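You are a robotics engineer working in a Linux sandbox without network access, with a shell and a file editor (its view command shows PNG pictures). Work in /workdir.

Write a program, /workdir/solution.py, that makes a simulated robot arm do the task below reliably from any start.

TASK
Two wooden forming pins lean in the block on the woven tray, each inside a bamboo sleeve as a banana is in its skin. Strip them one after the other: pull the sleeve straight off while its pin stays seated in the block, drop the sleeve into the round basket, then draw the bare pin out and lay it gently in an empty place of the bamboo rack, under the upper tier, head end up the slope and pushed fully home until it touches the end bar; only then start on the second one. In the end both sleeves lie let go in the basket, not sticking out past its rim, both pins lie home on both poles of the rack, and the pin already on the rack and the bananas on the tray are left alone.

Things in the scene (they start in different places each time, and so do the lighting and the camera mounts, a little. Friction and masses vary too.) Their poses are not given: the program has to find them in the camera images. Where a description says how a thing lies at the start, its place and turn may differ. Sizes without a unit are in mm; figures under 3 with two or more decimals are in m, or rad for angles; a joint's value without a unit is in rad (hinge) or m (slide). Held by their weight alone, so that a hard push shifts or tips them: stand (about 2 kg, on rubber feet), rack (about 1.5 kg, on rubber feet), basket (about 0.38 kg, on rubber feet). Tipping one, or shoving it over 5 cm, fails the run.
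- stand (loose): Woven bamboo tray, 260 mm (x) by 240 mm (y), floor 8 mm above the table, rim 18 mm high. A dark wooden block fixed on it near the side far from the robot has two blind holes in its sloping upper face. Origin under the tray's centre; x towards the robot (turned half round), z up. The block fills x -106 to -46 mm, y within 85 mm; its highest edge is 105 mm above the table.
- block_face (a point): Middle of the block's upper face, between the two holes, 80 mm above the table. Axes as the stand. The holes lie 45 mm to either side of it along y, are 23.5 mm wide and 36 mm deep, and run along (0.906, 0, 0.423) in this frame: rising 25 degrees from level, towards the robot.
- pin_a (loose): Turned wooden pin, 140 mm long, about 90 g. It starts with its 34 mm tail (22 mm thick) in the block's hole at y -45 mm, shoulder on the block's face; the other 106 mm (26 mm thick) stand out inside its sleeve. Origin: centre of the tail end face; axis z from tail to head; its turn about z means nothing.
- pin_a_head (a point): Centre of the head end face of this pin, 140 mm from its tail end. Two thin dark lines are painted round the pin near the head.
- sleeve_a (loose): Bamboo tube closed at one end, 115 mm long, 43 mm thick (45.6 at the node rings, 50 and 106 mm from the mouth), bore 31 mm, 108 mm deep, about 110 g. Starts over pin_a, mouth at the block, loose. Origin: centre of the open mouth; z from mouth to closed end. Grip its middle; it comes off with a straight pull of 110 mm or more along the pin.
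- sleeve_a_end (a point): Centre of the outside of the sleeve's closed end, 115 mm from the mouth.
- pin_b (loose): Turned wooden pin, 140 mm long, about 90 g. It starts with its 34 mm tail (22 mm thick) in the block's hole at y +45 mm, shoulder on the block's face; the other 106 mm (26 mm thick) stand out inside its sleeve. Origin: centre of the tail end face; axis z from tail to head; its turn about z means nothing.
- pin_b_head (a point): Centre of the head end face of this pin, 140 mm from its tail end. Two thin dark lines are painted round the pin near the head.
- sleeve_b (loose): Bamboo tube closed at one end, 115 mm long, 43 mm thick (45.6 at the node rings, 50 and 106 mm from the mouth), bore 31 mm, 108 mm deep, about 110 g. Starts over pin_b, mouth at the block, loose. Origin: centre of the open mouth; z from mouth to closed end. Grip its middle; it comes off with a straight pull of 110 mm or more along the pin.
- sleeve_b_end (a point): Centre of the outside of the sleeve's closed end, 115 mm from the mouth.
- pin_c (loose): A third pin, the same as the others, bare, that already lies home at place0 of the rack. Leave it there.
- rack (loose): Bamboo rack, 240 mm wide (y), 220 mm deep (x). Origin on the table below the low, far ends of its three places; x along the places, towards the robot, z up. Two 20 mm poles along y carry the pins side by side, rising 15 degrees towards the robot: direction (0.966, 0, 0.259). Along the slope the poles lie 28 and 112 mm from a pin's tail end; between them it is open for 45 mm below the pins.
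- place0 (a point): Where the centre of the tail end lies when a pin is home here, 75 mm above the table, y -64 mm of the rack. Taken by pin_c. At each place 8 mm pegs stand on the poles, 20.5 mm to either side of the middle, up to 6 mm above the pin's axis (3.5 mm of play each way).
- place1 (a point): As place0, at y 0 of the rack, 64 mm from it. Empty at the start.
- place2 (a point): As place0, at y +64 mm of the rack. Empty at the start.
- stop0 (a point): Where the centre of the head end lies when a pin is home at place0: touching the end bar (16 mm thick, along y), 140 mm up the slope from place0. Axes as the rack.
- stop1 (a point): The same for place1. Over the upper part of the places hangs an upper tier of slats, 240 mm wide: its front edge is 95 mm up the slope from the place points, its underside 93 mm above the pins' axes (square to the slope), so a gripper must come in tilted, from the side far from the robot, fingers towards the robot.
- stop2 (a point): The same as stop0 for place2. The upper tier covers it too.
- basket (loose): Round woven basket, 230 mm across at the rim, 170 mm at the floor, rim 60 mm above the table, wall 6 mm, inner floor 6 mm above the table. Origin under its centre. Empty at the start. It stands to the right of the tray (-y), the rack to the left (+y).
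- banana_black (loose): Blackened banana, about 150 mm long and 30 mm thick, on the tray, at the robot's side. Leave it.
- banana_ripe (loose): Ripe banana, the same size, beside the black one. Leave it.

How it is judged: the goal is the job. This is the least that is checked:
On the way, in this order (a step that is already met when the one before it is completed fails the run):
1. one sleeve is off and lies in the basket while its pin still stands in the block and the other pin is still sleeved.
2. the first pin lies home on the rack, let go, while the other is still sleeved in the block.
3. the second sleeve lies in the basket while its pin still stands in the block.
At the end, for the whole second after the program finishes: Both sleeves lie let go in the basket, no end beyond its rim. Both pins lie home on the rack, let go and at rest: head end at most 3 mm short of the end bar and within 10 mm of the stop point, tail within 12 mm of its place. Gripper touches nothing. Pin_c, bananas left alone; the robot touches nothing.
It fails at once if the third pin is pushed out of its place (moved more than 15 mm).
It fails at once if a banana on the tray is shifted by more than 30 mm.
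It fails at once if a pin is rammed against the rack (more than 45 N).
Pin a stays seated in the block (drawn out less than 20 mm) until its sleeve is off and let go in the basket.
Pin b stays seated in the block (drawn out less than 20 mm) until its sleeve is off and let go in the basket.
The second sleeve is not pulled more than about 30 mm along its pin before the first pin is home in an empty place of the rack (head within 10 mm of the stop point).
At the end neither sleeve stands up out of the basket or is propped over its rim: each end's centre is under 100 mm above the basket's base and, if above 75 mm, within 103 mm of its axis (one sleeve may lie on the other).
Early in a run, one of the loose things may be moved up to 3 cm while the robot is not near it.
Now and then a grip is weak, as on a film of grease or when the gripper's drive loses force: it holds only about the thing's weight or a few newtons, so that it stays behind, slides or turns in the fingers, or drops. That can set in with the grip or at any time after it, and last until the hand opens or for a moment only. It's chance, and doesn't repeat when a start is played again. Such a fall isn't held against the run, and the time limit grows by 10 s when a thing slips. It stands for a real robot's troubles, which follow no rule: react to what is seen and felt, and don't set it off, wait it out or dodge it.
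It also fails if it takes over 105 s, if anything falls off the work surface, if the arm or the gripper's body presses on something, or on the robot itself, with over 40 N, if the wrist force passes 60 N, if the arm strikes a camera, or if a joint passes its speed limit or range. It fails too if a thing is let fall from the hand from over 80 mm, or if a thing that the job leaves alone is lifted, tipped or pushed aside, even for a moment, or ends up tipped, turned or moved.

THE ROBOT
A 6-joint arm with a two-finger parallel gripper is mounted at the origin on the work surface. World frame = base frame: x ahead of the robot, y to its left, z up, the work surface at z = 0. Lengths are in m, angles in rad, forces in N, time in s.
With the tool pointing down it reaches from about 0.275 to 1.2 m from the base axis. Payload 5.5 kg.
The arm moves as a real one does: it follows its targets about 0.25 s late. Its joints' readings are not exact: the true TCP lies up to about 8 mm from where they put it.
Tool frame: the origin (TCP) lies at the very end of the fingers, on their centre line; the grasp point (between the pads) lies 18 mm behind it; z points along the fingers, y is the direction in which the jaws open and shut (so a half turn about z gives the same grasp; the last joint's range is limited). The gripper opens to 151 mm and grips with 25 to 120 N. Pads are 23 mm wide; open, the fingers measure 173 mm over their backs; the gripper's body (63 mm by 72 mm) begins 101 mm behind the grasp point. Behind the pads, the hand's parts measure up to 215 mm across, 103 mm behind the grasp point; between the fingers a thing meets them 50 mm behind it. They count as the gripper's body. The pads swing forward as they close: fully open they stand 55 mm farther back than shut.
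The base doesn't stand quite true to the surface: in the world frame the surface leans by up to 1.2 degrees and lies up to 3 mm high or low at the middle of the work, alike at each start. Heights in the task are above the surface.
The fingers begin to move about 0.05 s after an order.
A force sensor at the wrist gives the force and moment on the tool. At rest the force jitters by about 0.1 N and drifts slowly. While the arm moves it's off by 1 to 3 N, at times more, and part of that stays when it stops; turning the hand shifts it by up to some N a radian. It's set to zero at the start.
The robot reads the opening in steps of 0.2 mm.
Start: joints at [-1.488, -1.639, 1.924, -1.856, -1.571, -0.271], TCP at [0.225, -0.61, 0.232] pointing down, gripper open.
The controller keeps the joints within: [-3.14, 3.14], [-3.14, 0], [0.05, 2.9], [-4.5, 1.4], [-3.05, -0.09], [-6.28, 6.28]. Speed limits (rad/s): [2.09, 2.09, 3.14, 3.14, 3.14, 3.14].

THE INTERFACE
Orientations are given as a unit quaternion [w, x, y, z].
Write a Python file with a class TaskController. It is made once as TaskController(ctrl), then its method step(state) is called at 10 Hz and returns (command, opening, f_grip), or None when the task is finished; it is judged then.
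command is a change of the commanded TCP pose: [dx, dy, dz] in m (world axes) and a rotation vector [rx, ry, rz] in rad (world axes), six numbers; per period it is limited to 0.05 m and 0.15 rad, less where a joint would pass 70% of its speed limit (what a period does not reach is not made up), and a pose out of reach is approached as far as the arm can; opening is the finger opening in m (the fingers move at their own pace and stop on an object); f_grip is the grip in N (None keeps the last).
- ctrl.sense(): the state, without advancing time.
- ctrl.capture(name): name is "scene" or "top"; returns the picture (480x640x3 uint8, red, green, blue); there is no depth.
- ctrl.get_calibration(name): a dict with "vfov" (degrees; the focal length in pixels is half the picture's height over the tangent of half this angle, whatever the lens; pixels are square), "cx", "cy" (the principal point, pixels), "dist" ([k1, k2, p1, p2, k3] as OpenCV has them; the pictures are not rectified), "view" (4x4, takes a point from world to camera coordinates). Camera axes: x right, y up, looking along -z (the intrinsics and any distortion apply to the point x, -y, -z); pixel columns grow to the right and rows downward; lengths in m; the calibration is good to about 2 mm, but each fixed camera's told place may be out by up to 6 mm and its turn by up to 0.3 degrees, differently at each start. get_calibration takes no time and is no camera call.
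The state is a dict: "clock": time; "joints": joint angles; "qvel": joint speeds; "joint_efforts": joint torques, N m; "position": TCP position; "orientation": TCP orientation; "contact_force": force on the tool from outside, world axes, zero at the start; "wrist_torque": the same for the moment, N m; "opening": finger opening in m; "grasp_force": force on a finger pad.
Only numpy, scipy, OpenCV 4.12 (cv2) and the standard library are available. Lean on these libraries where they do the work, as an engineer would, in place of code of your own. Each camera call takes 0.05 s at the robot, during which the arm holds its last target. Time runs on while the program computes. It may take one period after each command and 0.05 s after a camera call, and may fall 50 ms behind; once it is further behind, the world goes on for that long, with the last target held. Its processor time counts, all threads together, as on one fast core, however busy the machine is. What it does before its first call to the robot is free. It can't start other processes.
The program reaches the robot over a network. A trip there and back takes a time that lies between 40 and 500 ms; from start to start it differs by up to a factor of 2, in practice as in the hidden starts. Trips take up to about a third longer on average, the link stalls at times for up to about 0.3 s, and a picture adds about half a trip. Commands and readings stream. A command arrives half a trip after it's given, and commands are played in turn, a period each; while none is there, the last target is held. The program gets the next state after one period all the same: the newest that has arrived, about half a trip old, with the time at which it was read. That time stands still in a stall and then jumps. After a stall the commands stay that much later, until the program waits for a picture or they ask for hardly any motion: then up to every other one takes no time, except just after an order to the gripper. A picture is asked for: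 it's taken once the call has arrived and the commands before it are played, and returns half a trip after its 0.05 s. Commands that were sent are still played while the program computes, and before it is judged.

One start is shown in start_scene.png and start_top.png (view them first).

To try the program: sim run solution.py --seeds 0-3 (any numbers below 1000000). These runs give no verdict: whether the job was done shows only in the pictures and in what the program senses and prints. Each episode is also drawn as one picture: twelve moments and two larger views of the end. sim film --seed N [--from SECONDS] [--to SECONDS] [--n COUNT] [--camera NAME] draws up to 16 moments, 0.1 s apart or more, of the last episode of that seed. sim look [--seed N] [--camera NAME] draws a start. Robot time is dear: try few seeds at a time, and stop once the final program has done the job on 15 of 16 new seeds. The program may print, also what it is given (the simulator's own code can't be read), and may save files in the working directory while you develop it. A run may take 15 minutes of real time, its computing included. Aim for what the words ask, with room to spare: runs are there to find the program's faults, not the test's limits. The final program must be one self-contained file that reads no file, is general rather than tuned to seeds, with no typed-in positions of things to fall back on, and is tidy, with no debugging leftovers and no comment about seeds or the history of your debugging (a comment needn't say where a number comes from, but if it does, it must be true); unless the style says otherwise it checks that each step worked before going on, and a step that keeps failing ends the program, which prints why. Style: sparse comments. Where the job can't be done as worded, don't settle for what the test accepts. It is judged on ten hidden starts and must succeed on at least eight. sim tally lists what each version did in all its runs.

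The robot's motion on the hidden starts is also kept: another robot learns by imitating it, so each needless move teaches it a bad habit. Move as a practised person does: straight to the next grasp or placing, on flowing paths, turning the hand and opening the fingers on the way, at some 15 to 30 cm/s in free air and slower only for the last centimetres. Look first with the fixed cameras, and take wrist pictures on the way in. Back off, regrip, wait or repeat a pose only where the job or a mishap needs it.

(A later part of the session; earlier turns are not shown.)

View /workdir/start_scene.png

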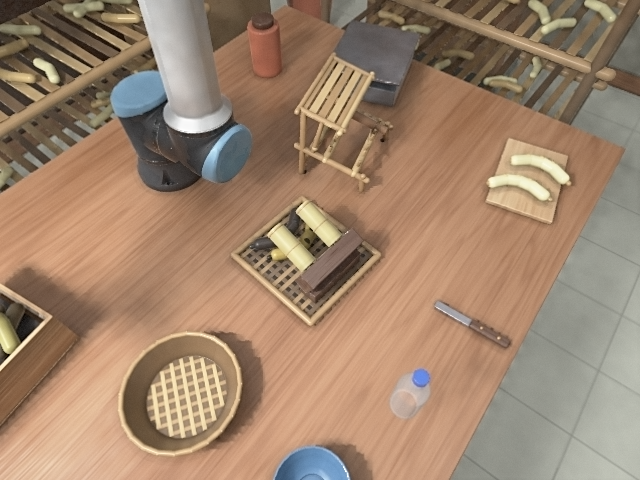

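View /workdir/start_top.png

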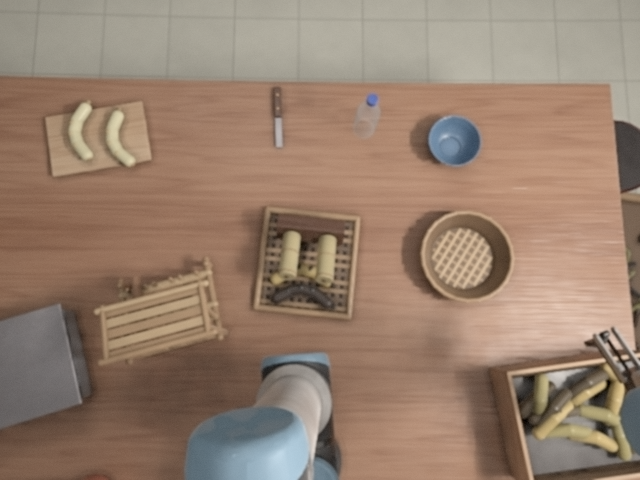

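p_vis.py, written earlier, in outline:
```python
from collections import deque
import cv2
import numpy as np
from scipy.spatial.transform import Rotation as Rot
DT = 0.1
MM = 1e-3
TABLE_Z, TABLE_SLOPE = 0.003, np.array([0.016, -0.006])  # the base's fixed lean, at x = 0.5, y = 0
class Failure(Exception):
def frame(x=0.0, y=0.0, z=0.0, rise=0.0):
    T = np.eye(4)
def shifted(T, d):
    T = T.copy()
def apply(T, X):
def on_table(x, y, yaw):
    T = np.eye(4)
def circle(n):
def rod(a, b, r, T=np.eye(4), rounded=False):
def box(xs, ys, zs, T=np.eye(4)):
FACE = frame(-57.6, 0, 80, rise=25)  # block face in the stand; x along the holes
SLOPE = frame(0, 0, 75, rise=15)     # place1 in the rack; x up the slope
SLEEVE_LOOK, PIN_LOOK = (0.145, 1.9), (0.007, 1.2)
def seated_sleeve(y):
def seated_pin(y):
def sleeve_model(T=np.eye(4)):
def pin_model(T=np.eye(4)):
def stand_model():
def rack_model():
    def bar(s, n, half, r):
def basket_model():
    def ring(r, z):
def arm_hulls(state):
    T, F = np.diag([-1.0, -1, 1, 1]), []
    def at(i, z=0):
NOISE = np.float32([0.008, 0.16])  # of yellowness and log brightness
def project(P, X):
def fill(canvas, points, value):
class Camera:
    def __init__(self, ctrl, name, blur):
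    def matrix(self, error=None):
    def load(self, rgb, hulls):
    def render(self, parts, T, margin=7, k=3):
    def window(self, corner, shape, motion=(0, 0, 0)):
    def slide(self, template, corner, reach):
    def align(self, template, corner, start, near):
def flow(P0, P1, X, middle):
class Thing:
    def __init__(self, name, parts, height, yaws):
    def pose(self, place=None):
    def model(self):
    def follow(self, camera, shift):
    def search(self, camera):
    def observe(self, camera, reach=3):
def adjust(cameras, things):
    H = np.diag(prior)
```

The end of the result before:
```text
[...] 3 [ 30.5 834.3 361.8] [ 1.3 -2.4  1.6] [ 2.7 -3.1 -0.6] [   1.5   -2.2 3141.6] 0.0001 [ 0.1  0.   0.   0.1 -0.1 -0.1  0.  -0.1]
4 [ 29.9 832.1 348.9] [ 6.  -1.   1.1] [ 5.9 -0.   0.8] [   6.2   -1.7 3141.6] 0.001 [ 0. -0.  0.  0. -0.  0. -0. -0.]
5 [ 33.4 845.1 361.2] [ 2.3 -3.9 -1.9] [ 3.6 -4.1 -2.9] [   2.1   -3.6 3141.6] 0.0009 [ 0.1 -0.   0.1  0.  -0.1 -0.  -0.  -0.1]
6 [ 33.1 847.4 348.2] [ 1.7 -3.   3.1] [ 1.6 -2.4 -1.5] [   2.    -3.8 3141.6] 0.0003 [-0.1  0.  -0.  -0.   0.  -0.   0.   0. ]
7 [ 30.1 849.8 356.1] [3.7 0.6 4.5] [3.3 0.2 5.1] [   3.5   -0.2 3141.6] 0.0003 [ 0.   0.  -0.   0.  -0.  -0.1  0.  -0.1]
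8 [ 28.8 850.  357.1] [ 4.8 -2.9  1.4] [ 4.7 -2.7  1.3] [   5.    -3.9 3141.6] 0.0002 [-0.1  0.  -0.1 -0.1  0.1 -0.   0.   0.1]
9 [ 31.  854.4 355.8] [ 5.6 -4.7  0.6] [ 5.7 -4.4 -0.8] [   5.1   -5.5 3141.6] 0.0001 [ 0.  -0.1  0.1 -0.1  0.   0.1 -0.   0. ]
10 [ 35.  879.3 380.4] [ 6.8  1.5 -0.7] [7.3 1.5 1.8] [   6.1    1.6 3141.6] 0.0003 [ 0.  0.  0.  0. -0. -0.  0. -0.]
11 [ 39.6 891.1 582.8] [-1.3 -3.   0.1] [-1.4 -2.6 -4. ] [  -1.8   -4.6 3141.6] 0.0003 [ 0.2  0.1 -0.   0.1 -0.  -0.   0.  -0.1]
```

```bash
cd /workdir; cat > exp1.py <<'E'

def hand(T, s, n=0.0, y=0.0, lean=0.0):
    """TCP pose with the grasp point at (s, y, n) of frame T, the hand leaning back by `lean` degrees."""
    return T @ frame(s, y, n, rise=lean) @ np.diag([-1.0, 1, -1, 1]) @ frame(0, 0, 18)
import pickle,os,glob
class TaskController:
    def __init__(s,ctrl):
        s.ctrl=ctrl;s.state=ctrl.sense();s.cams=[Camera(ctrl,'scene',.7),Camera(ctrl,'top',1.1)]
        s.cmd=s.tcp();s.opening=.15;s.grip=25;s.log=[];s.pics=[];s.tag='';s.gen=s.run()
    def tcp(s):
        T=np.eye(4);T[:3,:3]=Rot.from_quat(s.state['orientation'],scalar_first=True).as_matrix();T[:3,3]=s.state['position'];return T
    def step(s,st):
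        s.state=st;s.log.append((s.tag,st,s.cmd.copy(),s.opening))
        T=next(s.gen,None)
        if T is None:
            pickle.dump(dict(log=s.log,pics=s.pics,cal={c.name:s.ctrl.get_calibration(c.name) for c in s.cams},err=[c.error for c in s.cams],places=[t.place for t in s.th]),open('/workdir/d/e%02d.pkl'%len(glob.glob('/workdir/d/e*')),'wb'));return None
        d=np.r_[T[:3,3]-s.cmd[:3,3],Rot.from_matrix(T[:3,:3]@s.cmd[:3,:3].T).as_rotvec()];s.cmd=T
        return d,s.opening,s.grip
    def wait(s,t):
        for _ in range(round(t/DT)):yield s.cmd
    def look(s,tag):
        ims={c.name:s.ctrl.capture(c.name) for c in s.cams};st=s.ctrl.sense();s.pics.append((tag,ims,st));return ims
    def move(s,*legs,until=None):
        R0=Rot.from_matrix(s.cmd[:3,:3]);k=[np.r_[s.cmd[:3,3],0,0,0]];t=[0]
        for T,v in legs:
            k.append(np.r_[T[:3,3],(Rot.from_matrix(T[:3,:3])*R0.inv()).as_rotvec()]);d=k[-1]-k[-2];t.append(t[-1]+max(np.linalg.norm(d[:3])/v,np.linalg.norm(d[3:])/.9,.01))
        tt=np.arange(-4,t[-1]/DT+5)*DT;k=np.array(k)
        for p in np.array([np.convolve(np.interp(tt,t,c),[.2,.3,.3,.2],'valid') for c in k.T]).T[2:-1]:
            T=np.eye(4);T[:3,3]=p[:3];T[:3,:3]=(Rot.from_rotvec(p[3:])*R0).as_matrix();yield T
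            if until and until():return True
    def run(s):
        ims=s.look('start');st,rk,bk=s.th=make_things();st.extras=sleeve_model(seated_sleeve(-45))+sleeve_model(seated_sleeve(45))
        for c in s.cams:c.load(ims[c.name],arm_hulls(s.state))
        for x in s.th:x.search(s.cams[1])
        for _ in range(3):adjust(s.cams,s.th)
        S=st.pose()@seated_sleeve(45);s.opening=.075;s.tag='hover'
        yield from s.move((hand(S,60,150),.25),(hand(S,60,60),.15));yield from s.wait(.7);s.look('hover')
        yield from s.move((hand(S,60,0),.05));yield from s.wait(.7);s.look('at')
        def centre(w0,w1):
            f0=s.state['contact_force'].copy()
            s.opening=w0
            for i in range(80):
                y=s.cmd[:3,1];f=(s.state['contact_force']-f0)@y
                if abs(f)<1.5:s.opening=max(s.opening-.001,w1)
                elif True: 
                    yield shifted(s.cmd,y*np.clip(f*.0002,-.0006,.0006));continue
                yield s.cmd
                if s.opening<=w1:break
            s.opening=0;yield from s.wait(.8)
        s.tag='close';yield from centre(.066,.040);s.look('grip')
        b=s.cmd[:3,3]-hand(S,60)[:3,3];print('bias',b);S=shifted(S,b)
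        s.tag='pull';yield from s.move((hand(S,65,2),.03),(hand(S,185,7),.07));yield from s.wait(.5);s.look('pulled')
        B=st.pose();B[:3,3]=bk.pose()[:3,3];s.tag='basket'
        yield from s.move((hand(B,0,150,30),.25),(hand(B,0,42,30),.12));yield from s.wait(.5);s.opening=.065;s.tag='drop';yield from s.wait(.6);s.look('drop')
        Pn=shifted(st.pose()@seated_pin(45),b);s.tag='topin'
        yield from s.move((hand(B,0,170,30),.2),(hand(Pn,55,70,lean=18),.25));yield from s.wait(.7);s.look('pinhover')
        yield from s.move((hand(Pn,70,0,lean=18),.06));yield from s.wait(.7);s.look('pinat')
        s.tag='closepin';yield from centre(.042,.022);s.look('pingrip')
        b2=s.cmd[:3,3]-hand(Pn,70,0,lean=18)[:3,3];print('bias',b2);Pn=shifted(Pn,b2)
        s.tag='draw';yield from s.move((hand(Pn,120,1,lean=18),.04));yield from s.wait(.5);s.look('drawn')
        K=shifted(rk.pose()@SLOPE,b+b2);s.tag='torack'
        yield from s.move((hand(Pn,120,70,lean=18),.15),(hand(K,10,90,190,18),.2),(hand(K,30,50,20,18),.2),(hand(K,60,28,0,18),.1));yield from s.wait(.8);s.look('rackhover')
        f0=s.state['contact_force'].copy();s.tag='lower'
        hit=yield from s.move((hand(K,60,-10,0,18),.01),until=lambda:np.linalg.norm(s.state['contact_force']-f0)>4)
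        yield from s.wait(.6);s.look('low');s.tag='up'
        yield from s.move((shifted(s.cmd,K[:3,2]*.004),.02));yield from s.wait(.6);f0=s.state['contact_force'].copy();s.tag='push'
        yield from s.move((shifted(s.cmd,K[:3,0]*.022),.007),until=lambda:np.linalg.norm(s.state['contact_force']-f0)>4)
        yield from s.wait(.6);s.look('home');s.opening=.045;s.tag='open';yield from s.wait(.8)
        s.tag='out';yield from s.move((s.cmd@frame(0,0,-100),.1));yield from s.wait(.6);s.look('end')
E
cat p_vis.py exp1.py > dev.py; sim run dev.py --seeds 4
cat > pl.py <<'E'
from p_vis import *
import pickle,sys
np.set_printoptions(precision=1,suppress=True,linewidth=200)
d=pickle.load(open(sys.argv[1],'rb'))
for tag,st,cmd,op in d['log']:
    if tag in sys.argv[2:]:
        F=(on_table(*d['places'][1])@SLOPE) if tag in('lower','up','push','open','out','torack') else on_table(*d['places'][0])@FACE
        R=F[:3,:3].T;g=lambda p:R@(p-18e-3*cmd[:3,2]-F[:3,3])*1000
        print(tag,'%.2f'%st['clock'],g(cmd[:3,3]),g(st['position']),'F',R@st['contact_force'],'M',R@st['wrist_torque']*100,'%.1f %.1f %.1f'%(op*1000,st['opening']*1000,st['grasp_force']))
E
python3 pl.py d/e00.pkl close pull closepin draw
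```

```text
seed 4: stopped at 41.01 s: the force at the wrist passed 60 N (41.01 s, 0.72 s of it while the program computed)
  peaks (forces smoothed over 0.04 s; joint_speed as a share of its limit): {'wrist_N': 60.18, 'joint_speed': 0.23}
  printed:
    bias [0. 0. 0.]
    bias [ 3.52074446e-04  2.79484669e-03 -1.11369730e-05]
seed 4 drawn, picture: /workdir/pics/film_13_4.png
1 run
Traceback (most recent call last):
  File "/workdir/pl.py", line 4, in <module>
    d=pickle.load(open(sys.argv[1],'rb'))
                  ~~~~^^^^^^^^^^^^^^^^^^
FileNotFoundError: [Errno 2] No such file or directory: 'd/e00.pkl'
```

View /workdir/pics/film_13_4.png

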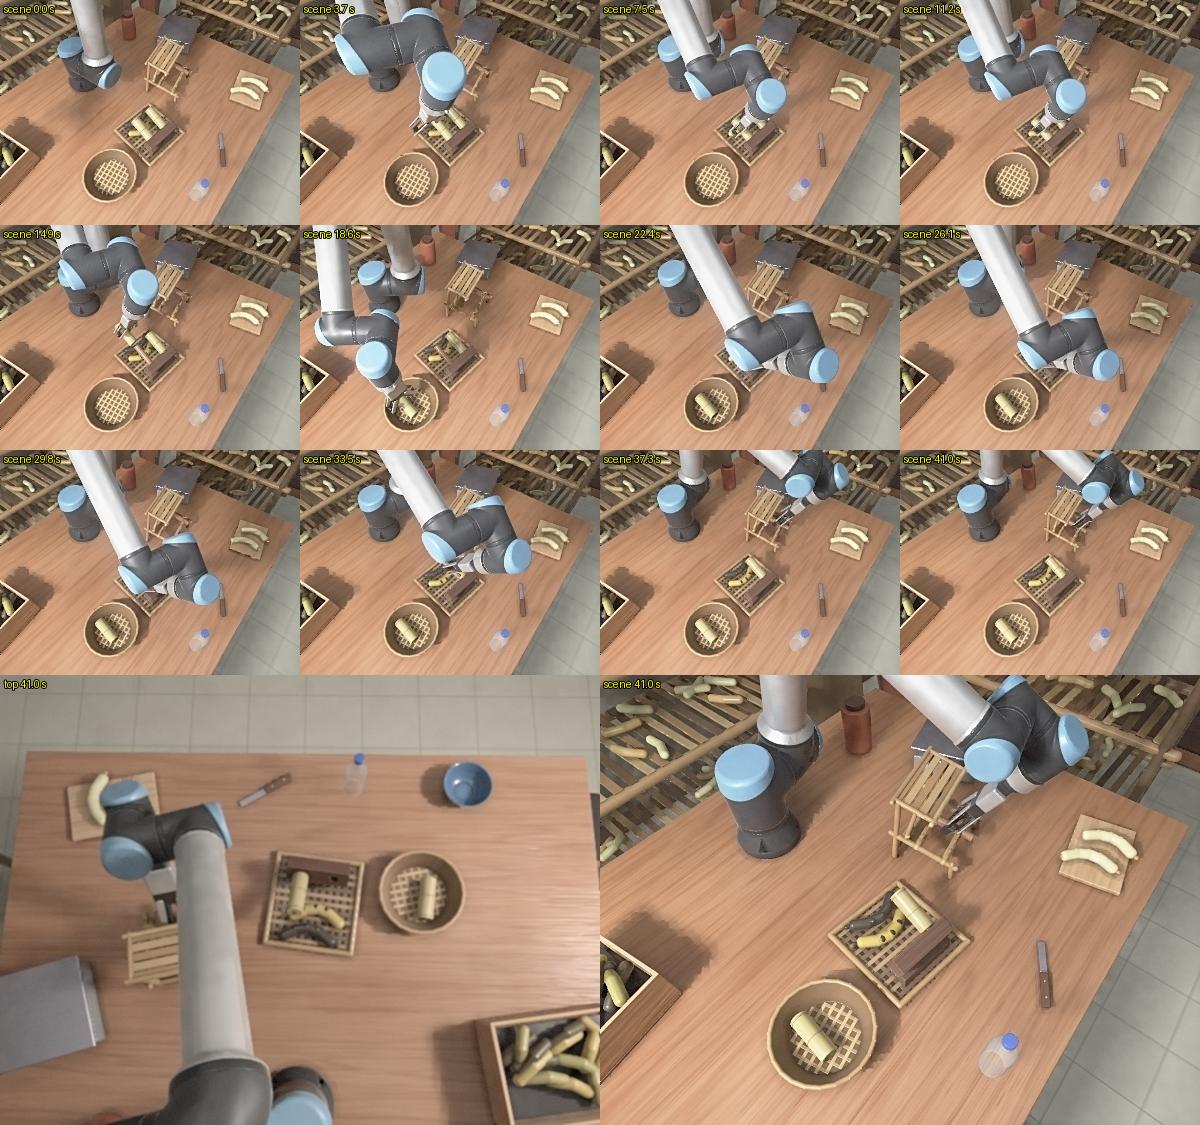

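```bash
cd /workdir; python3 - <<'E'
s=open('exp1.py').read()
s=s.replace("if T is None:\n","if T is None or (s.tag in('lower','up','push') and len(s.log)%3==0 and dump(s)):\n")
import re
a=s.index("            pickle.dump(");b=s.index("\n",a)
s=s[:a]+"            dump(s);return None"+s[b:]
s=s.replace("class TaskController:","""def dump(s):
    pickle.dump(dict(log=s.log,cal={c.name:s.ctrl.get_calibration(c.name) for c in s.cams},err=[c.error for c in s.cams],places=[t.place for t in s.th]),open(s.fn+'.pkl','wb'))
class TaskController:""").replace("s.gen=s.run()","s.gen=s.run();s.fn='/workdir/d/e%02d'%len(glob.glob('/workdir/d/e*.pkl'))")
s=s.replace("s.pics.append((tag,ims,st))","pickle.dump((ims,st),open(s.fn+'_'+tag+'.pic','wb'))")
s=s.replace("if until and until():return True","if until and until():\n                yield shifted(s.cmd,s.state['position']-s.cmd[:3,3]);return True")
s=s.replace("(hand(K,60,-10,0,18),.01),until=lambda:np.linalg.norm(s.state['contact_force']-f0)>4","(hand(K,60,-10,0,18),.006),until=lambda:np.linalg.norm(s.state['contact_force']-f0)>3").replace(".022),.007)",".022),.005)")
open('exp1.py','w').write(s)
E
cat p_vis.py exp1.py > dev.py; sim run dev.py --seeds 4; python3 pl.py d/e00.pkl closepin draw lower up push open | cut -c1-170
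```

```text
seed 4: ran (52.93 s, 0.72 s of it while the program computed)
  peaks (forces smoothed over 0.04 s; joint_speed as a share of its limit): {'wrist_N': 19.15, 'joint_speed': 0.23}
  printed:
    bias [0. 0. 0.]
    bias [ 3.54275461e-04  2.81231884e-03 -1.12065965e-05]
seed 4 drawn, picture: /workdir/pics/film_14_4.png
1 run
closepin 25.10 [36.  45.  -2.3] [36.  45.  -2.3] F [-5.8  1.   1.3] M [  2.2 216.4   8.3] 41.0 65.0 0.0
closepin 25.19 [36.  45.  -2.3] [36.  45.  -2.3] F [-5.8  1.   1.2] M [  1.  217.7   9.3] 40.0 58.7 0.0
closepin 25.30 [36.  45.  -2.3] [36.  45.  -2.3] F [-5.8  1.1  1. ] M [  2.  216.6   8.8] 39.0 41.6 0.0
closepin 25.39 [36.  45.  -2.3] [36.  45.  -2.3] F [-5.6  1.2  1.1] M [  1.8 217.1   7.7] 38.0 38.9 0.0
closepin 25.50 [36.  45.  -2.3] [36.  45.  -2.3] F [-5.9  1.1  1.2] M [  2.1 216.3   8.6] 37.0 38.0 0.0
closepin 25.59 [36.  45.  -2.3] [36.  45.  -2.3] F [-5.8  0.9  1.3] M [  1.1 218.3   8.3] 36.0 37.1 0.0
closepin 25.69 [36.  45.  -2.3] [36.  45.  -2.3] F [-5.9  1.1  1.2] M [  0.1 219.3   8.2] 35.0 36.0 0.0
closepin 25.80 [36.  45.  -2.3] [36.  45.  -2.3] F [-5.8  0.9  1.3] M [ -0.1 216.5   8.6] 34.0 35.1 0.0
closepin 25.90 [36.  45.  -2.3] [36.  45.  -2.3] F [-5.9  1.2  1.3] M [  1.8 216.6   7.2] 33.0 34.0 0.0
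closepin 26.00 [36.  45.  -2.3] [36.  45.  -2.3] F [-5.6  1.2  1.3] M [  1.4 217.    8.8] 32.0 33.1 0.0
closepin 26.09 [36.  45.  -2.3] [36.  45.  -2.3] F [-6.   1.1  1.2] M [  0.5 218.1   8.6] 31.0 31.9 0.0
closepin 26.20 [36.  45.  -2.3] [36.  45.  -2.3] F [-5.7  1.1  1.3] M [  1.2 217.1   8.2] 30.0 31.0 0.0
closepin 26.30 [36.  45.  -2.3] [36.  45.  -2.3] F [-5.9  0.7  1.5] M [  2.  217.2   7.2] 29.0 29.9 0.0
closepin 26.40 [36.  45.  -2.3] [36.  45.  -2.3] F [-5.8  1.   1.2] M [ -8.2 219.1   4.2] 28.0 29.0 0.1
closepin 26.49 [36.  45.  -2.3] [36.  45.  -2.3] F [-5.3  0.4  1.4] M [-15.7 209.2   3.8] 27.0 28.1 0.3
closepin 26.59 [36.  45.  -2.3] [36.  44.9 -2.2] F [-5.3 -0.2  2.3] M [-49.  190.5  -3.1] 26.0 27.0 0.7
closepin 26.70 [36.  45.  -2.3] [36.  44.8 -2.2] F [-4.9 -1.7  2.7] M [-100.5  169.2  -13.5] 25.0 26.1 2.9
closepin 26.79 [36.  44.5 -2.3] [36.  44.7 -2.2] F [-4.8 -3.1  3.2] M [-145.8  174.6  -17.8] 25.0 25.4 12.5
closepin 26.90 [36.  43.9 -2.3] [36.  44.7 -2.2] F [-4.8 -2.7  3.1] M [-134.6  175.3  -17.1] 25.0 25.4 12.7
closepin 27.00 [36.  43.3 -2.3] [36.  44.5 -2.2] F [-5.2 -2.   3.1] M [-110.2  176.5  -11.8] 25.0 25.4 12.5
closepin 27.10 [36.  42.7 -2.3] [36.  44.3 -2.2] F [-4.9 -0.8  2.8] M [-57.4 179.4  -2.1] 25.0 25.4 12.2
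closepin 27.19 [36.  42.3 -2.3] [36.  44.  -2.2] F [-4.8  1.   2.7] M [ 11.3 177.2   9.9] 25.0 25.4 11.9
closepin 27.30 [36.  42.3 -2.3] [36.  43.6 -2.2] F [-4.8  3.2  2.4] M [ 81.8 177.4  20.1] 24.0 25.4 11.6
closepin 27.40 [36.  42.7 -2.3] [35.9 43.3 -2.2] F [-4.6  5.1  2.7] M [154.8 170.   28.4] 24.0 24.7 23.9
closepin 27.49 [36.  43.3 -2.3] [35.9 43.1 -2.1] F [-4.7  6.2  2.6] M [189.9 170.   33.2] 24.0 24.7 24.0
closepin 27.59 [36.  43.9 -2.3] [35.9 43.1 -2.1] F [-4.6  6.3  2.7] M [189.6 168.8  33.8] 24.0 24.7 24.0
closepin 27.70 [36.  44.5 -2.3] [36.  43.3 -2.1] F [-4.5  4.9  2.8] M [147.1 168.7  26.7] 24.0 24.7 24.0
closepin 27.79 [36.  45.1 -2.3] [36.  43.5 -2.1] F [-5.1  3.4  2.7] M [ 75.3 175.8  15.5] 24.0 24.7 24.1
closepin 27.90 [36.  45.6 -2.3] [36.  43.8 -2.2] F [-5.   0.5  3.2] M [-26.2 180.3  -0.8] 24.0 24.7 24.3
closepin 27.99 [36.  45.6 -2.3] [36.  44.1 -2.2] F [-5.1 -1.6  3.2] M [-117.   185.   -16.2] 23.0 24.7 24.7
closepin 28.10 [36.  45.  -2.3] [36.  44.4 -2.2] F [-5.3 -4.1  3.6] M [-199.8  186.9  -27.2] 23.0 24.7 25.1
closepin 28.19 [36.  44.4 -2.3] [36.  44.6 -2.2] F [-5.6 -5.1  3.5] M [-239.2  189.1  -33.5] 23.0 24.7 25.4
closepin 28.30 [36.  43.8 -2.3] [36.  44.6 -2.2] F [-5.5 -4.6  3.4] M [-229.5  188.9  -33.4] 23.0 24.7 25.5
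closepin 28.40 [36.  43.2 -2.3] [36.  44.4 -2.2] F [-5.5 -3.3  3.4] M [-183.9  190.4  -22.7] 23.0 24.7 25.2
closepin 28.50 [36.  42.6 -2.3] [36.  44.2 -2.2] F [-5.8 -1.2  3.1] M [-103.8  191.    -8.8] 23.0 24.7 24.9
closepin 28.60 [36.  42.2 -2.3] [36.  43.9 -2.2] F [-5.1  1.3  3.1] M [ -4.8 184.9   6. ] 23.0 24.7 24.6
closepin 28.70 [36.  42.2 -2.3] [35.9 43.6 -2.2] F [-4.9  4.   2.8] M [ 92.3 177.3  22.8] 22.0 24.7 24.6
closepin 28.79 [36.  42.2 -2.3] [35.9 43.2 -2.2] F [-6.1  2.3  1.9] M [ 24.3 209.6  16.3] 0.0 24.7 25.0
closepin 28.89 [36.  42.2 -2.3] [35.9 42.7 -2.2] F [-5.4  2.6  1.3] M [ 44.5 213.1  16. ] 0.0 25.6 5.4
closepin 29.00 [36.  42.2 -2.3] [35.9 42.5 -2.2] F [-5.7  2.7  1.3] M [ 51.  215.1  17.2] 0.0 25.6 4.2
closepin 29.10 [36.  42.2 -2.3] [35.9 42.4 -2.2] F [-5.6  2.5  1.5] M [ 53.5 214.8  17.4] 0.0 25.9 4.2
closepin 29.19 [36.  42.2 -2.3] [35.9 42.4 -2.2] F [-5.5  2.8  1.2] M [ 55.  214.9  16.6] 0.0 25.9 4.2
closepin 29.30 [36.  42.2 -2.3] [35.9 42.3 -2.2] F [-5.7  3.   1.3] M [ 57.9 214.8  16.3] 0.0 25.9 4.2
closepin 29.38 [36.  42.2 -2.3] [35.9 42.3 -2.2] F [-6.9  5.4  1.4] M [142.8 253.3  33.2] 0.0 24.5 30.0
closepin 29.49 [36.  42.2 -2.3] [35.9 42.4 -2.2] F [-5.5  2.9  1.8] M [ 73.5 207.6  20.2] 0.0 24.5 28.4
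draw 30.00 [36.8 42.2 -2.3] [35.9 42.4 -2.2] F [-5.7  3.1  1.7] M [ 74.8 208.1  21. ] 0.0 24.5 28.4
draw 30.10 [38.8 42.2 -2.3] [35.9 42.4 -2.2] F [-5.8  2.9  1.8] M [ 74.  220.4  19.9] 0.0 24.5 28.4
draw 30.21 [42.  42.2 -2.4] [36.1 42.4 -2.2] F [-8.5  2.7  1.5] M [ 59.1 309.4  15.2] 0.0 24.5 28.5
draw 30.31 [46.  42.2 -2.5] [36.9 42.3 -2.1] F [-8.8  2.4  1.4] M [ 40.2 316.5  11.8] 0.0 24.5 28.4
draw 30.41 [50.  42.2 -2.6] [38.7 42.3 -2.2] F [-8.3  2.   0.9] M [ 33.2 293.5  13.5] 0.0 24.5 28.4
draw 30.51 [54.  42.2 -2.7] [41.5 42.3 -2.3] F [-6.9  1.7  1.5] M [ 24.1 262.3   9.6] 0.0 24.5 28.3
draw 30.59 [58.  42.2 -2.8] [44.2 42.2 -2.4] F [-6.6  1.5  1.4] M [ 14.6 249.   10.5] 0.0 24.5 28.3
draw 30.70 [62.  42.2 -2.9] [48.2 42.2 -2.5] F [-6.3  1.2  0.8] M [  7.1 241.    7.4] 0.0 24.5 28.2
draw 30.80 [66.  42.2 -3. ] [52.1 42.2 -2.6] F [-6.1  1.4  1.3] M [  4.1 236.1   8.2] 0.0 24.5 28.2
draw 30.91 [70.  42.2 -3.1] [56.3 42.2 -2.7] F [-6.3  1.2  0.3] M [  1.8 234.9   8.4] 0.0 24.5 28.2
draw 31.01 [74.  42.2 -3.2] [60.3 42.2 -2.8] F [-6.2  1.4  0.2] M [  2.8 233.1   8.7] 0.0 24.5 28.2
draw 31.10 [78.  42.2 -3.3] [64.  42.2 -2.9] F [-6.8  1.   0.8] M [  1.6 234.8   8.3] 0.0 24.5 28.2
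draw 31.20 [81.6 42.2 -3.3] [67.9 42.2 -3. ] F [-6.2  1.2  0.9] M [  1.5 233.2   8. ] 0.0 24.5 28.2
draw 31.30 [84.2 42.2 -3.4] [71.9 42.2 -3.1] F [-6.   1.2  0.7] M [  1.1 233.8   7.5] 0.0 24.5 28.2
draw 31.41 [85.6 42.2 -3.4] [76.1 42.2 -3.2] F [-6.   1.3  0.8] M [  2.1 232.1   9.2] 0.0 24.5 28.2
draw 31.51 [86.  42.2 -3.5] [79.5 42.2 -3.3] F [-5.5  1.5  0.8] M [  3.4 231.5   9. ] 0.0 24.5 28.2
draw 31.61 [86.  42.2 -3.5] [82.2 42.2 -3.4] F [-5.9  1.2  0.6] M [  1.6 230.6   9. ] 0.0 24.5 28.2
draw 31.71 [86.  42.2 -3.5] [83.9 42.2 -3.4] F [-5.7  1.   0.8] M [  1.  230.1   7.5] 0.0 24.5 28.2
draw 31.81 [86.  42.2 -3.5] [85.  42.2 -3.4] F [-5.8  1.1  0.5] M [  1.8 232.    7.8] 0.0 24.5 28.2
draw 31.90 [86.  42.2 -3.5] [85.4 42.2 -3.5] F [-6.3  1.5  0.4] M [  2.2 233.    9. ] 0.0 24.5 28.2
draw 32.00 [86.  42.2 -3.5] [85.7 42.2 -3.5] F [-6.   1.5  0.8] M [  2.9 232.8   8.1] 0.0 24.5 28.2
lower 36.92 [59.1 -2.7 28.1] [59.1 -2.7 28.2] F [-7.1  2.4  0.1] M [  1.7 202.2  11.9] 0.0 24.5 28.2
lower 37.02 [59.1 -2.7 27.8] [59.1 -2.7 28.2] F [-6.9  2.6 -0. ] M [  2.7 202.4  12.2] 0.0 24.5 28.2
lower 37.12 [59.1 -2.7 27.3] [59.1 -2.7 28.2] F [-6.9  3.  -0.1] M [  3.2 201.6  12.3] 0.0 24.5 28.2
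lower 37.22 [59.1 -2.7 26.7] [59.1 -2.7 28. ] F [-6.7  2.5  0.1] M [  2.3 202.5  11.2] 0.0 24.5 28.2
lower 37.27 [59.1 -2.7 26.1] [59.1 -2.7 27.9] F [-6.7  2.5  0.1] M [  0.7 204.   11.3] 0.0 24.5 28.2
lower 37.27 [59.1 -2.7 25.5] [59.1 -2.7 27.9] F [-6.7  2.5  0.1] M [  0.7 204.   11.3] 0.0 24.5 28.2
lower 37.52 [59.1 -2.7 24.9] [59.1 -2.7 26.9] F [-6.8  2.4  0.1] M [  1.5 202.4  12. ] 0.0 24.5 28.2
lower 37.62 [59.1 -2.7 24.3] [59.1 -2.7 26.5] F [-6.9  2.6  0. ] M [  2.3 202.5  11.4] 0.0 24.5 28.2
lower 37.73 [59.1 -2.7 23.7] [59.1 -2.7 26.1] F [-6.9  2.3 -0. ] M [  1.5 202.5  11.5] 0.0 24.5 28.2
lower 37.83 [59.1 -2.7 23.1] [59.1 -2.7 25.6] F [-7.   2.6 -0.2] M [  0.9 202.5  11.2] 0.0 24.5 28.2
lower 37.92 [59.1 -2.7 22.5] [59.1 -2.7 25.1] F [-6.5  2.6 -0.3] M [  1.9 202.8  11.2] 0.0 24.5 28.2
lower 38.02 [59.1 -2.7 21.9] [59.1 -2.7 24.6] F [-6.5  2.8 -0.2] M [  2.3 203.2  12.9] 0.0 24.5 28.2
lower 38.12 [59.1 -2.7 21.3] [59.1 -2.7 24. ] F [-6.4  2.8  0.3] M [  2.8 201.5  11.9] 0.0 24.5 28.2
lower 38.22 [59.1 -2.7 20.7] [59.1 -2.7 23.4] F [-6.7  3.   0.3] M [  2.7 201.3  12.4] 0.0 24.5 28.2
lower 38.33 [59.1 -2.7 20.1] [59.1 -2.7 22.8] F [-6.7  2.9  0.1] M [  2.7 201.7  11.6] 0.0 24.5 28.2
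lower 38.42 [59.1 -2.7 19.5] [59.1 -2.7 22.2] F [-7.   2.9  0.3] M [  4.1 202.5  12.2] 0.0 24.5 28.2
lower 38.52 [59.1 -2.7 18.9] [59.1 -2.7 21.6] F [-6.6  2.6  0.3] M [  3.  200.8  12.6] 0.0 24.5 28.2
lower 38.62 [59.1 -2.7 18.3] [59.1 -2.7 21. ] F [-6.9  2.7  0.3] M [  2.3 201.4  11.6] 0.0 24.5 28.2
lower 38.73 [59.1 -2.7 17.7] [59.1 -2.7 20.4] F [-6.9  2.6  0. ] M [  1.7 200.7  10.6] 0.0 24.5 28.2
lower 38.82 [59.1 -2.7 17.1] [59.1 -2.7 19.8] F [-6.2  2.5 -0.5] M [  1.3 201.1  11.1] 0.0 24.5 28.2
lower 38.92 [59.1 -2.7 16.5] [59.1 -2.7 19.2] F [-6.6  2.6 -0.3] M [  0.7 201.4  11.8] 0.0 24.5 28.2
lower 39.02 [59.1 -2.7 15.9] [59.1 -2.7 18.6] F [-6.9  2.4  0. ] M [  1.9 201.   11.6] 0.0 24.5 28.2
lower 39.12 [59.1 -2.7 15.3] [59.1 -2.7 18. ] F [-7.   2.5  0.2] M [  2.1 202.4  11. ] 0.0 24.5 28.2
lower 39.22 [59.1 -2.7 14.7] [59.1 -2.7 17.4] F [-6.5  2.5  0.2] M [  0.5 201.3  11.4] 0.0 24.5 28.2
lower 39.33 [59.1 -2.7 14.1] [59.1 -2.7 16.8] F [-6.3  2.5  0. ] M [  3.5 200.9  12.2] 0.0 24.5 28.2
lower 39.42 [59.1 -2.7 13.5] [59.1 -2.7 16.2] F [-6.5  2.4  0.3] M [  2.2 201.1  11.4] 0.0 24.5 28.2
lower 39.52 [59.1 -2.7 12.9] [59.1 -2.7 15.6] F [-6.6  2.7  0.1] M [ -0.4 201.7  10.9] 0.0 24.5 28.2
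lower 39.62 [59.1 -2.7 12.3] [59.1 -2.7 15. ] F [-7.3  2.2  0.1] M [  2.5 201.4  11.4] 0.0 24.5 28.2
lower 39.73 [59.1 -2.7 11.7] [59.1 -2.7 14.4] F [-6.9  2.1  0.1] M [  2.  202.1  11.6] 0.0 24.5 28.2
lower 39.82 [59.1 -2.7 11.1] [59.1 -2.7 13.8] F [-6.7  2.4  0.2] M [  1.8 201.7  10.1] 0.0 24.5 28.2
lower 39.92 [59.1 -2.7 10.5] [59.1 -2.7 13.2] F [-6.5  2.4  0.2] M [  2.9 201.9  12.8] 0.0 24.5 28.2
lower 40.02 [59.1 -2.7  9.9] [59.1 -2.7 12.6] F [-6.4  2.4  0.1] M [  1.  200.8   9.6] 0.0 24.5 28.2
lower 40.12 [59.1 -2.7  9.3] [59.1 -2.7 12. ] F [-6.4  2.6  0.2] M [  3.2 200.9  11.2] 0.0 24.5 28.2
lower 40.19 [59.1 -2.7  8.7] [59.1 -2.7 11.6] F [-6.6  2.6  0. ] M [  1.8 200.9  10.7] 0.0 24.5 28.2
lower 40.33 [59.1 -2.7  8.1] [59.1 -2.7 10.8] F [-6.7  3.   0.2] M [  2.9 201.9  12. ] 0.0 24.5 28.2
lower 40.42 [59.1 -2.7  7.5] [59.1 -2.7 10.2] F [-6.6  2.7  0.3] M [  1.7 200.7  11.9] 0.0 24.5 28.2
lower 40.52 [59.1 -2.7  6.9] [59.1 -2.7  9.6] F [-6.4  2.8  0.1] M [  4.1 199.8  11. ] 0.0 24.5 28.2
lower 40.62 [59.1 -2.7  6.3] [59.1 -2.7  9. ] F [-6.7  2.6  0.1] M [  3.1 202.2  12. ] 0.0 24.5 28.2
lower 40.72 [59.1 -2.7  5.7] [59.1 -2.7  8.4] F [-6.9  2.8  0.2] M [  3.1 202.   11.2] 0.0 24.5 28.2
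lower 40.83 [59.1 -2.7  5.1] [59.1 -2.7  7.8] F [-6.7  2.8  0.3] M [  3.6 201.5  12.1] 0.0 24.5 28.2
lower 40.92 [59.1 -2.7  4.5] [59.1 -2.7  7.2] F [-6.7  3.   0.2] M [  1.6 201.7  11.8] 0.0 24.5 28.2
lower 41.02 [59.1 -2.7  3.9] [59.1 -2.7  6.6] F [-6.6  2.6  0.3] M [  1.  201.3  11.1] 0.0 24.5 28.2
lower 41.12 [59.1 -2.7  3.3] [59.1 -2.7  6. ] F [-6.6  2.3 -0.1] M [  2.2 201.2  12. ] 0.0 24.5 28.2
lower 41.23 [59.1 -2.7  2.7] [59.1 -2.7  5.4] F [-6.7  2.8  0.2] M [  2.4 200.3  11.1] 0.0 24.5 28.2
lower 41.33 [59.1 -2.7  2.1] [59.1 -2.7  4.8] F [-6.8  2.6 -0.1] M [  1.5 201.1  10.5] 0.0 24.5 28.2
lower 41.42 [59.1 -2.7  1.5] [59.1 -2.7  4.2] F [-6.6  2.9 -0. ] M [  3.6 201.3  11.5] 0.0 24.5 28.2
lower 41.52 [59.1 -2.7  0.9] [59.1 -2.7  3.6] F [-6.9  2.8  0.1] M [  1.8 201.8  12.8] 0.0 24.5 28.2
lower 41.62 [59.1 -2.7  0.3] [59.1 -2.7  3. ] F [-6.9  2.7 -0. ] M [  3.4 202.2  11.5] 0.0 24.5 28.2
lower 41.73 [59.1 -2.7 -0.3] [59.1 -2.7  2.4] F [-6.6  2.6  0.1] M [  1.7 202.2  12.2] 0.0 24.5 28.2
lower 41.82 [59.1 -2.7 -0.9] [59.1 -2.7  1.8] F [-7.3  2.6 -0.2] M [  1.5 202.3  10.9] 0.0 24.5 28.2
lower 41.92 [59.1 -2.7 -1.5] [59.1 -2.7  1.2] F [-6.7  2.9  0.1] M [  2.  201.6  12.3] 0.0 24.5 28.2
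lower 42.02 [59.1 -2.7 -2.1] [59.1 -2.7  0.6] F [-6.5  2.5  0.2] M [  1.9 200.3  11.2] 0.0 24.5 28.2
lower 42.12 [59.1 -2.7 -2.7] [59.1 -2.7 -0. ] F [-6.4  2.7  0.5] M [  2.2 199.5  11.1] 0.0 24.5 28.2
lower 42.22 [59.1 -2.7 -3.3] [59.1 -2.7 -0.6] F [-6.6  2.4  0.4] M [  1.3 200.4  11.9] 0.0 24.5 28.2
lower 42.33 [59.1 -2.7 -3.9] [59.1 -2.7 -1.2] F [-6.8  2.6  1.6] M [  1.5 191.5  11.1] 0.0 24.5 28.2
lower 42.42 [59.1 -2.7 -4.5] [59.  -2.7 -1.7] F [-7.2  2.5  3.2] M [  0.4 170.   10.4] 0.0 24.5 28.4
lower 42.52 [59.  -2.7 -1.7] [58.9 -2.7 -2.1] F [-6.   2.6  8.7] M [ 3.5 56.8 12. ] 0.0 24.5 29.0
lower 42.62 [59.  -2.7 -1.7] [58.8 -2.7 -2.4] F [-4.   2.8 15.2] M [  9.7 -92.8  14.8] 0.0 24.5 29.6
lower 42.73 [59.  -2.7 -1.7] [58.7 -2.7 -2.5] F [-2.3  3.  20.8] M [  17.3 -222.1   15.8] 0.0 24.5 30.1
lower 42.82 [59.  -2.7 -1.7] [58.8 -2.7 -2.3] F [-3.4  2.9 13.5] M [ 11.4 -89.6  14. ] 0.0 24.5 29.5
lower 42.92 [59.  -2.7 -1.7] [58.9 -2.7 -2.1] F [-5.3  2.7  6.9] M [ 4.9 48.2 12.9] 0.0 24.5 28.9
lower 43.02 [59.  -2.7 -1.7] [58.9 -2.7 -1.9] F [-6.1  2.7  3.9] M [  2.  117.7  11.1] 0.0 24.5 28.6
lower 43.12 [59.  -2.7 -1.7] [58.9 -2.7 -1.8] F [-6.7  2.7  2.9] M [  0.4 151.4  12.1] 0.0 24.5 28.5
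up 43.61 [59.  -2.7 -1.3] [58.9 -2.7 -1.6] F [-6.7  2.5  2.3] M [ -0.2 158.2  10.7] 0.0 24.5 28.5
up 43.72 [59.  -2.7 -0.3] [58.9 -2.7 -1.6] F [-7.   2.5  2.3] M [  0.3 160.9  10.8] 0.0 24.5 28.5
up 43.82 [59.  -2.7  0.9] [58.9 -2.7 -1.5] F [-6.8  2.5  1.6] M [  1.2 167.9  11.5] 0.0 24.5 28.4
up 43.92 [59.  -2.7  1.9] [59.  -2.7 -1.1] F [-6.9  2.7  0.4] M [  1.9 185.4  11. ] 0.0 24.5 28.3
up 44.01 [59.  -2.7  2.3] [59.  -2.7 -0.4] F [-7.2  2.6  0.1] M [  2.1 203.2  11.2] 0.0 24.5 28.2
up 44.12 [59.  -2.7  2.3] [59.  -2.7  0.5] F [-7.   2.7  0.2] M [  2.  203.6  12.6] 0.0 24.5 28.2
up 44.21 [59.  -2.7  2.3] [59.  -2.7  1.3] F [-6.6  2.5 -0.1] M [  1.7 202.7  10.4] 0.0 24.5 28.2
up 44.32 [59.  -2.7  2.3] [59.  -2.7  1.8] F [-6.4  2.4 -0.2] M [ -0.7 201.   10.6] 0.0 24.5 28.2
up 44.41 [59.  -2.7  2.3] [59.  -2.7  2. ] F [-6.5  2.1 -0.1] M [  0.8 202.4  10. ] 0.0 24.5 28.2
up 44.52 [59.  -2.7  2.3] [59.  -2.7  2.2] F [-6.6  2.4 -0.1] M [  0.3 201.4  10.6] 0.0 24.5 28.2
up 44.62 [59.  -2.7  2.3] [59.  -2.7  2.2] F [-6.6  2.2  0.1] M [  1.9 201.1  10. ] 0.0 24.5 28.2
push 44.72 [59.1 -2.7  2.3] [59.  -2.7  2.2] F [-6.5  2.2  0. ] M [  1.8 200.6  11.4] 0.0 24.5 28.2
push 44.82 [59.3 -2.7  2.3] [59.  -2.7  2.2] F [-6.6  2.2 -0. ] M [  1.9 201.1  11.5] 0.0 24.5 28.2
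push 44.91 [59.7 -2.7  2.3] [59.  -2.7  2.3] F [-6.8  2.3 -0. ] M [  1.5 203.1  11.2] 0.0 24.5 28.2
push 45.01 [60.2 -2.7  2.3] [59.1 -2.7  2.3] F [-6.6  2.2 -0.2] M [  0.8 202.   11.6] 0.0 24.5 28.2
push 45.11 [60.7 -2.7  2.3] [59.4 -2.7  2.3] F [-6.7  2.7 -0. ] M [  1.7 202.7  11.1] 0.0 24.5 28.2
push 45.21 [61.2 -2.7  2.3] [59.7 -2.7  2.3] F [-6.6  2.5  0. ] M [  2.  201.   10.9] 0.0 24.5 28.2
push 45.31 [61.7 -2.7  2.3] [60.1 -2.7  2.3] F [-6.5  2.7 -0. ] M [  1.4 201.   12.1] 0.0 24.5 28.2
push 45.42 [62.2 -2.7  2.3] [60.6 -2.7  2.3] F [-6.7  2.8 -0.1] M [  2.3 201.   12. ] 0.0 24.5 28.2
push 45.52 [62.7 -2.7  2.3] [61.1 -2.7  2.3] F [-6.8  2.5  0.1] M [  3.  201.5  10.8] 0.0 24.5 28.2
push 45.62 [63.2 -2.7  2.3] [61.6 -2.7  2.3] F [-7.1  2.3  0. ] M [  1.3 201.2  10.8] 0.0 24.5 28.2
push 45.71 [63.7 -2.7  2.3] [62.  -2.7  2.3] F [-6.8  2.4  0.2] M [  2.4 201.2  11.9] 0.0 24.5 28.2
push 45.82 [64.2 -2.7  2.3] [62.6 -2.7  2.3] F [-6.5  2.4  0.4] M [  2.7 201.6  11. ] 0.0 24.5 28.2
push 45.91 [64.7 -2.7  2.3] [63.  -2.7  2.3] F [-6.7  2.8  0.3] M [  3.7 201.1  12. ] 0.0 24.5 28.2
push 46.01 [65.2 -2.7  2.3] [63.5 -2.7  2.3] F [-6.6  2.6 -0.2] M [  1.  202.5  12.1] 0.0 24.5 28.2
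push 46.12 [65.7 -2.7  2.3] [64.  -2.7  2.3] F [-6.8  2.6 -0.3] M [  0.8 201.9  10.6] 0.0 24.5 28.2
push 46.22 [66.2 -2.7  2.3] [64.5 -2.7  2.3] F [-6.7  2.7 -0. ] M [  1.7 201.5  10.8] 0.0 24.5 28.2
push 46.32 [66.7 -2.7  2.3] [65.  -2.7  2.3] F [-6.7  2.6 -0. ] M [  2.4 201.2  10.6] 0.0 24.5 28.2
push 46.41 [67.2 -2.7  2.3] [65.5 -2.7  2.3] F [-6.6  2.8  0.1] M [  2.4 202.4  11.4] 0.0 24.5 28.2
push 46.52 [67.7 -2.7  2.3] [66.  -2.7  2.3] F [-6.8  2.6 -0.3] M [  2.1 200.5  12.2] 0.0 24.5 28.2
push 46.62 [68.2 -2.7  2.3] [66.5 -2.7  2.3] F [-6.8  2.5 -0.1] M [  1.8 200.9  11.8] 0.0 24.5 28.2
push 46.72 [68.7 -2.7  2.3] [67.  -2.7  2.3] F [-6.8  2.2  0.3] M [  0.9 201.8  11.9] 0.0 24.5 28.2
push 46.81 [69.2 -2.7  2.3] [67.5 -2.7  2.3] F [-7.   2.3  0.2] M [  1.6 202.2  11.7] 0.0 24.5 28.2
push 46.92 [69.7 -2.7  2.3] [68.  -2.7  2.3] F [-7.   2.1  0. ] M [  1.8 202.   11.1] 0.0 24.5 28.2
push 47.02 [70.2 -2.7  2.3] [68.5 -2.7  2.3] F [-7.   2.7  0.2] M [  2.4 201.9  12.1] 0.0 24.5 28.2
push 47.11 [70.7 -2.7  2.3] [69.  -2.7  2.3] F [-6.7  2.7  0.2] M [  2.9 202.8  11.6] 0.0 24.5 28.2
push 47.21 [71.2 -2.7  2.3] [69.5 -2.7  2.3] F [-6.8  2.9  0.1] M [  2.5 201.   11.9] 0.0 24.5 28.2
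push 47.32 [71.7 -2.7  2.3] [69.9 -2.7  2.3] F [-9.   2.8  0.1] M [  0.1 283.7  13.1] 0.0 24.5 28.2
push 47.41 [72.2 -2.7  2.3] [70.  -2.7  2.4] F [-11.2   2.9  -0.3] M [ -0.2 378.3  10.7] 0.0 24.5 28.2
push 47.52 [70.  -2.7  2.4] [70.2 -2.7  2.6] F [-14.5   2.5  -0.3] M [ -4.1 491.4   9.5] 0.0 24.5 28.3
push 47.61 [70.  -2.7  2.4] [70.5 -2.7  2.6] F [-13.9   2.4  -0.6] M [ -2.  471.6  10.2] 0.0 24.5 28.4
push 47.71 [70.  -2.7  2.4] [70.4 -2.6  2.6] F [-11.9   2.7  -0.7] M [ -1.7 392.9  10.2] 0.0 24.5 28.3
push 47.82 [70.  -2.7  2.4] [70.3 -2.6  2.5] F [-9.2  2.7 -0.5] M [  2.5 296.6  12.7] 0.0 24.5 28.2
push 47.92 [70.  -2.7  2.4] [70.2 -2.6  2.4] F [-7.9  2.6 -0.2] M [  4.4 248.   15.1] 0.0 24.5 28.2
push 48.01 [70.  -2.7  2.4] [70.1 -2.6  2.4] F [-7.4  2.6 -0.1] M [  2.8 223.8  12.8] 0.0 24.5 28.2
push 48.12 [70.  -2.7  2.4] [70.1 -2.7  2.4] F [-7.   2.7  0.2] M [  2.6 207.9  11.9] 0.0 24.5 28.2
open 48.61 [70.  -2.7  2.4] [70.  -2.7  2.4] F [-7.   2.6  0. ] M [  2.8 201.8  11.7] 45.0 24.5 28.1
open 48.71 [70.  -2.7  2.4] [70.  -2.7  2.4] F [-6.7  2.6  0.4] M [  2.4 189.   11.7] 45.0 32.2 0.0
open 48.81 [70.  -2.7  2.4] [70.  -2.7  2.4] F [-6.7  2.5  0.7] M [  1.8 188.9  12.6] 45.0 44.8 0.0
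open 48.91 [70.  -2.7  2.4] [70.  -2.7  2.4] F [-6.8  2.4  0.5] M [  0.4 188.3  11.5] 45.0 45.0 0.0
open 49.00 [70.  -2.7  2.4] [70.  -2.7  2.4] F [-7.   2.1  0.7] M [  1.9 188.   11.5] 45.0 45.0 0.0
open 49.11 [70.  -2.7  2.4] [70.  -2.7  2.4] F [-6.8  2.4  0.5] M [  1.6 188.3  11. ] 45.0 45.0 0.0
open 49.20 [70.  -2.7  2.4] [70.  -2.7  2.4] F [-6.8  2.5  0.7] M [  1.  190.1  11.5] 45.0 45.0 0.0
open 49.31 [70.  -2.7  2.4] [70.  -2.7  2.4] F [-6.7  2.5  0.6] M [  0.8 188.9  10.3] 45.0 45.0 0.0
```

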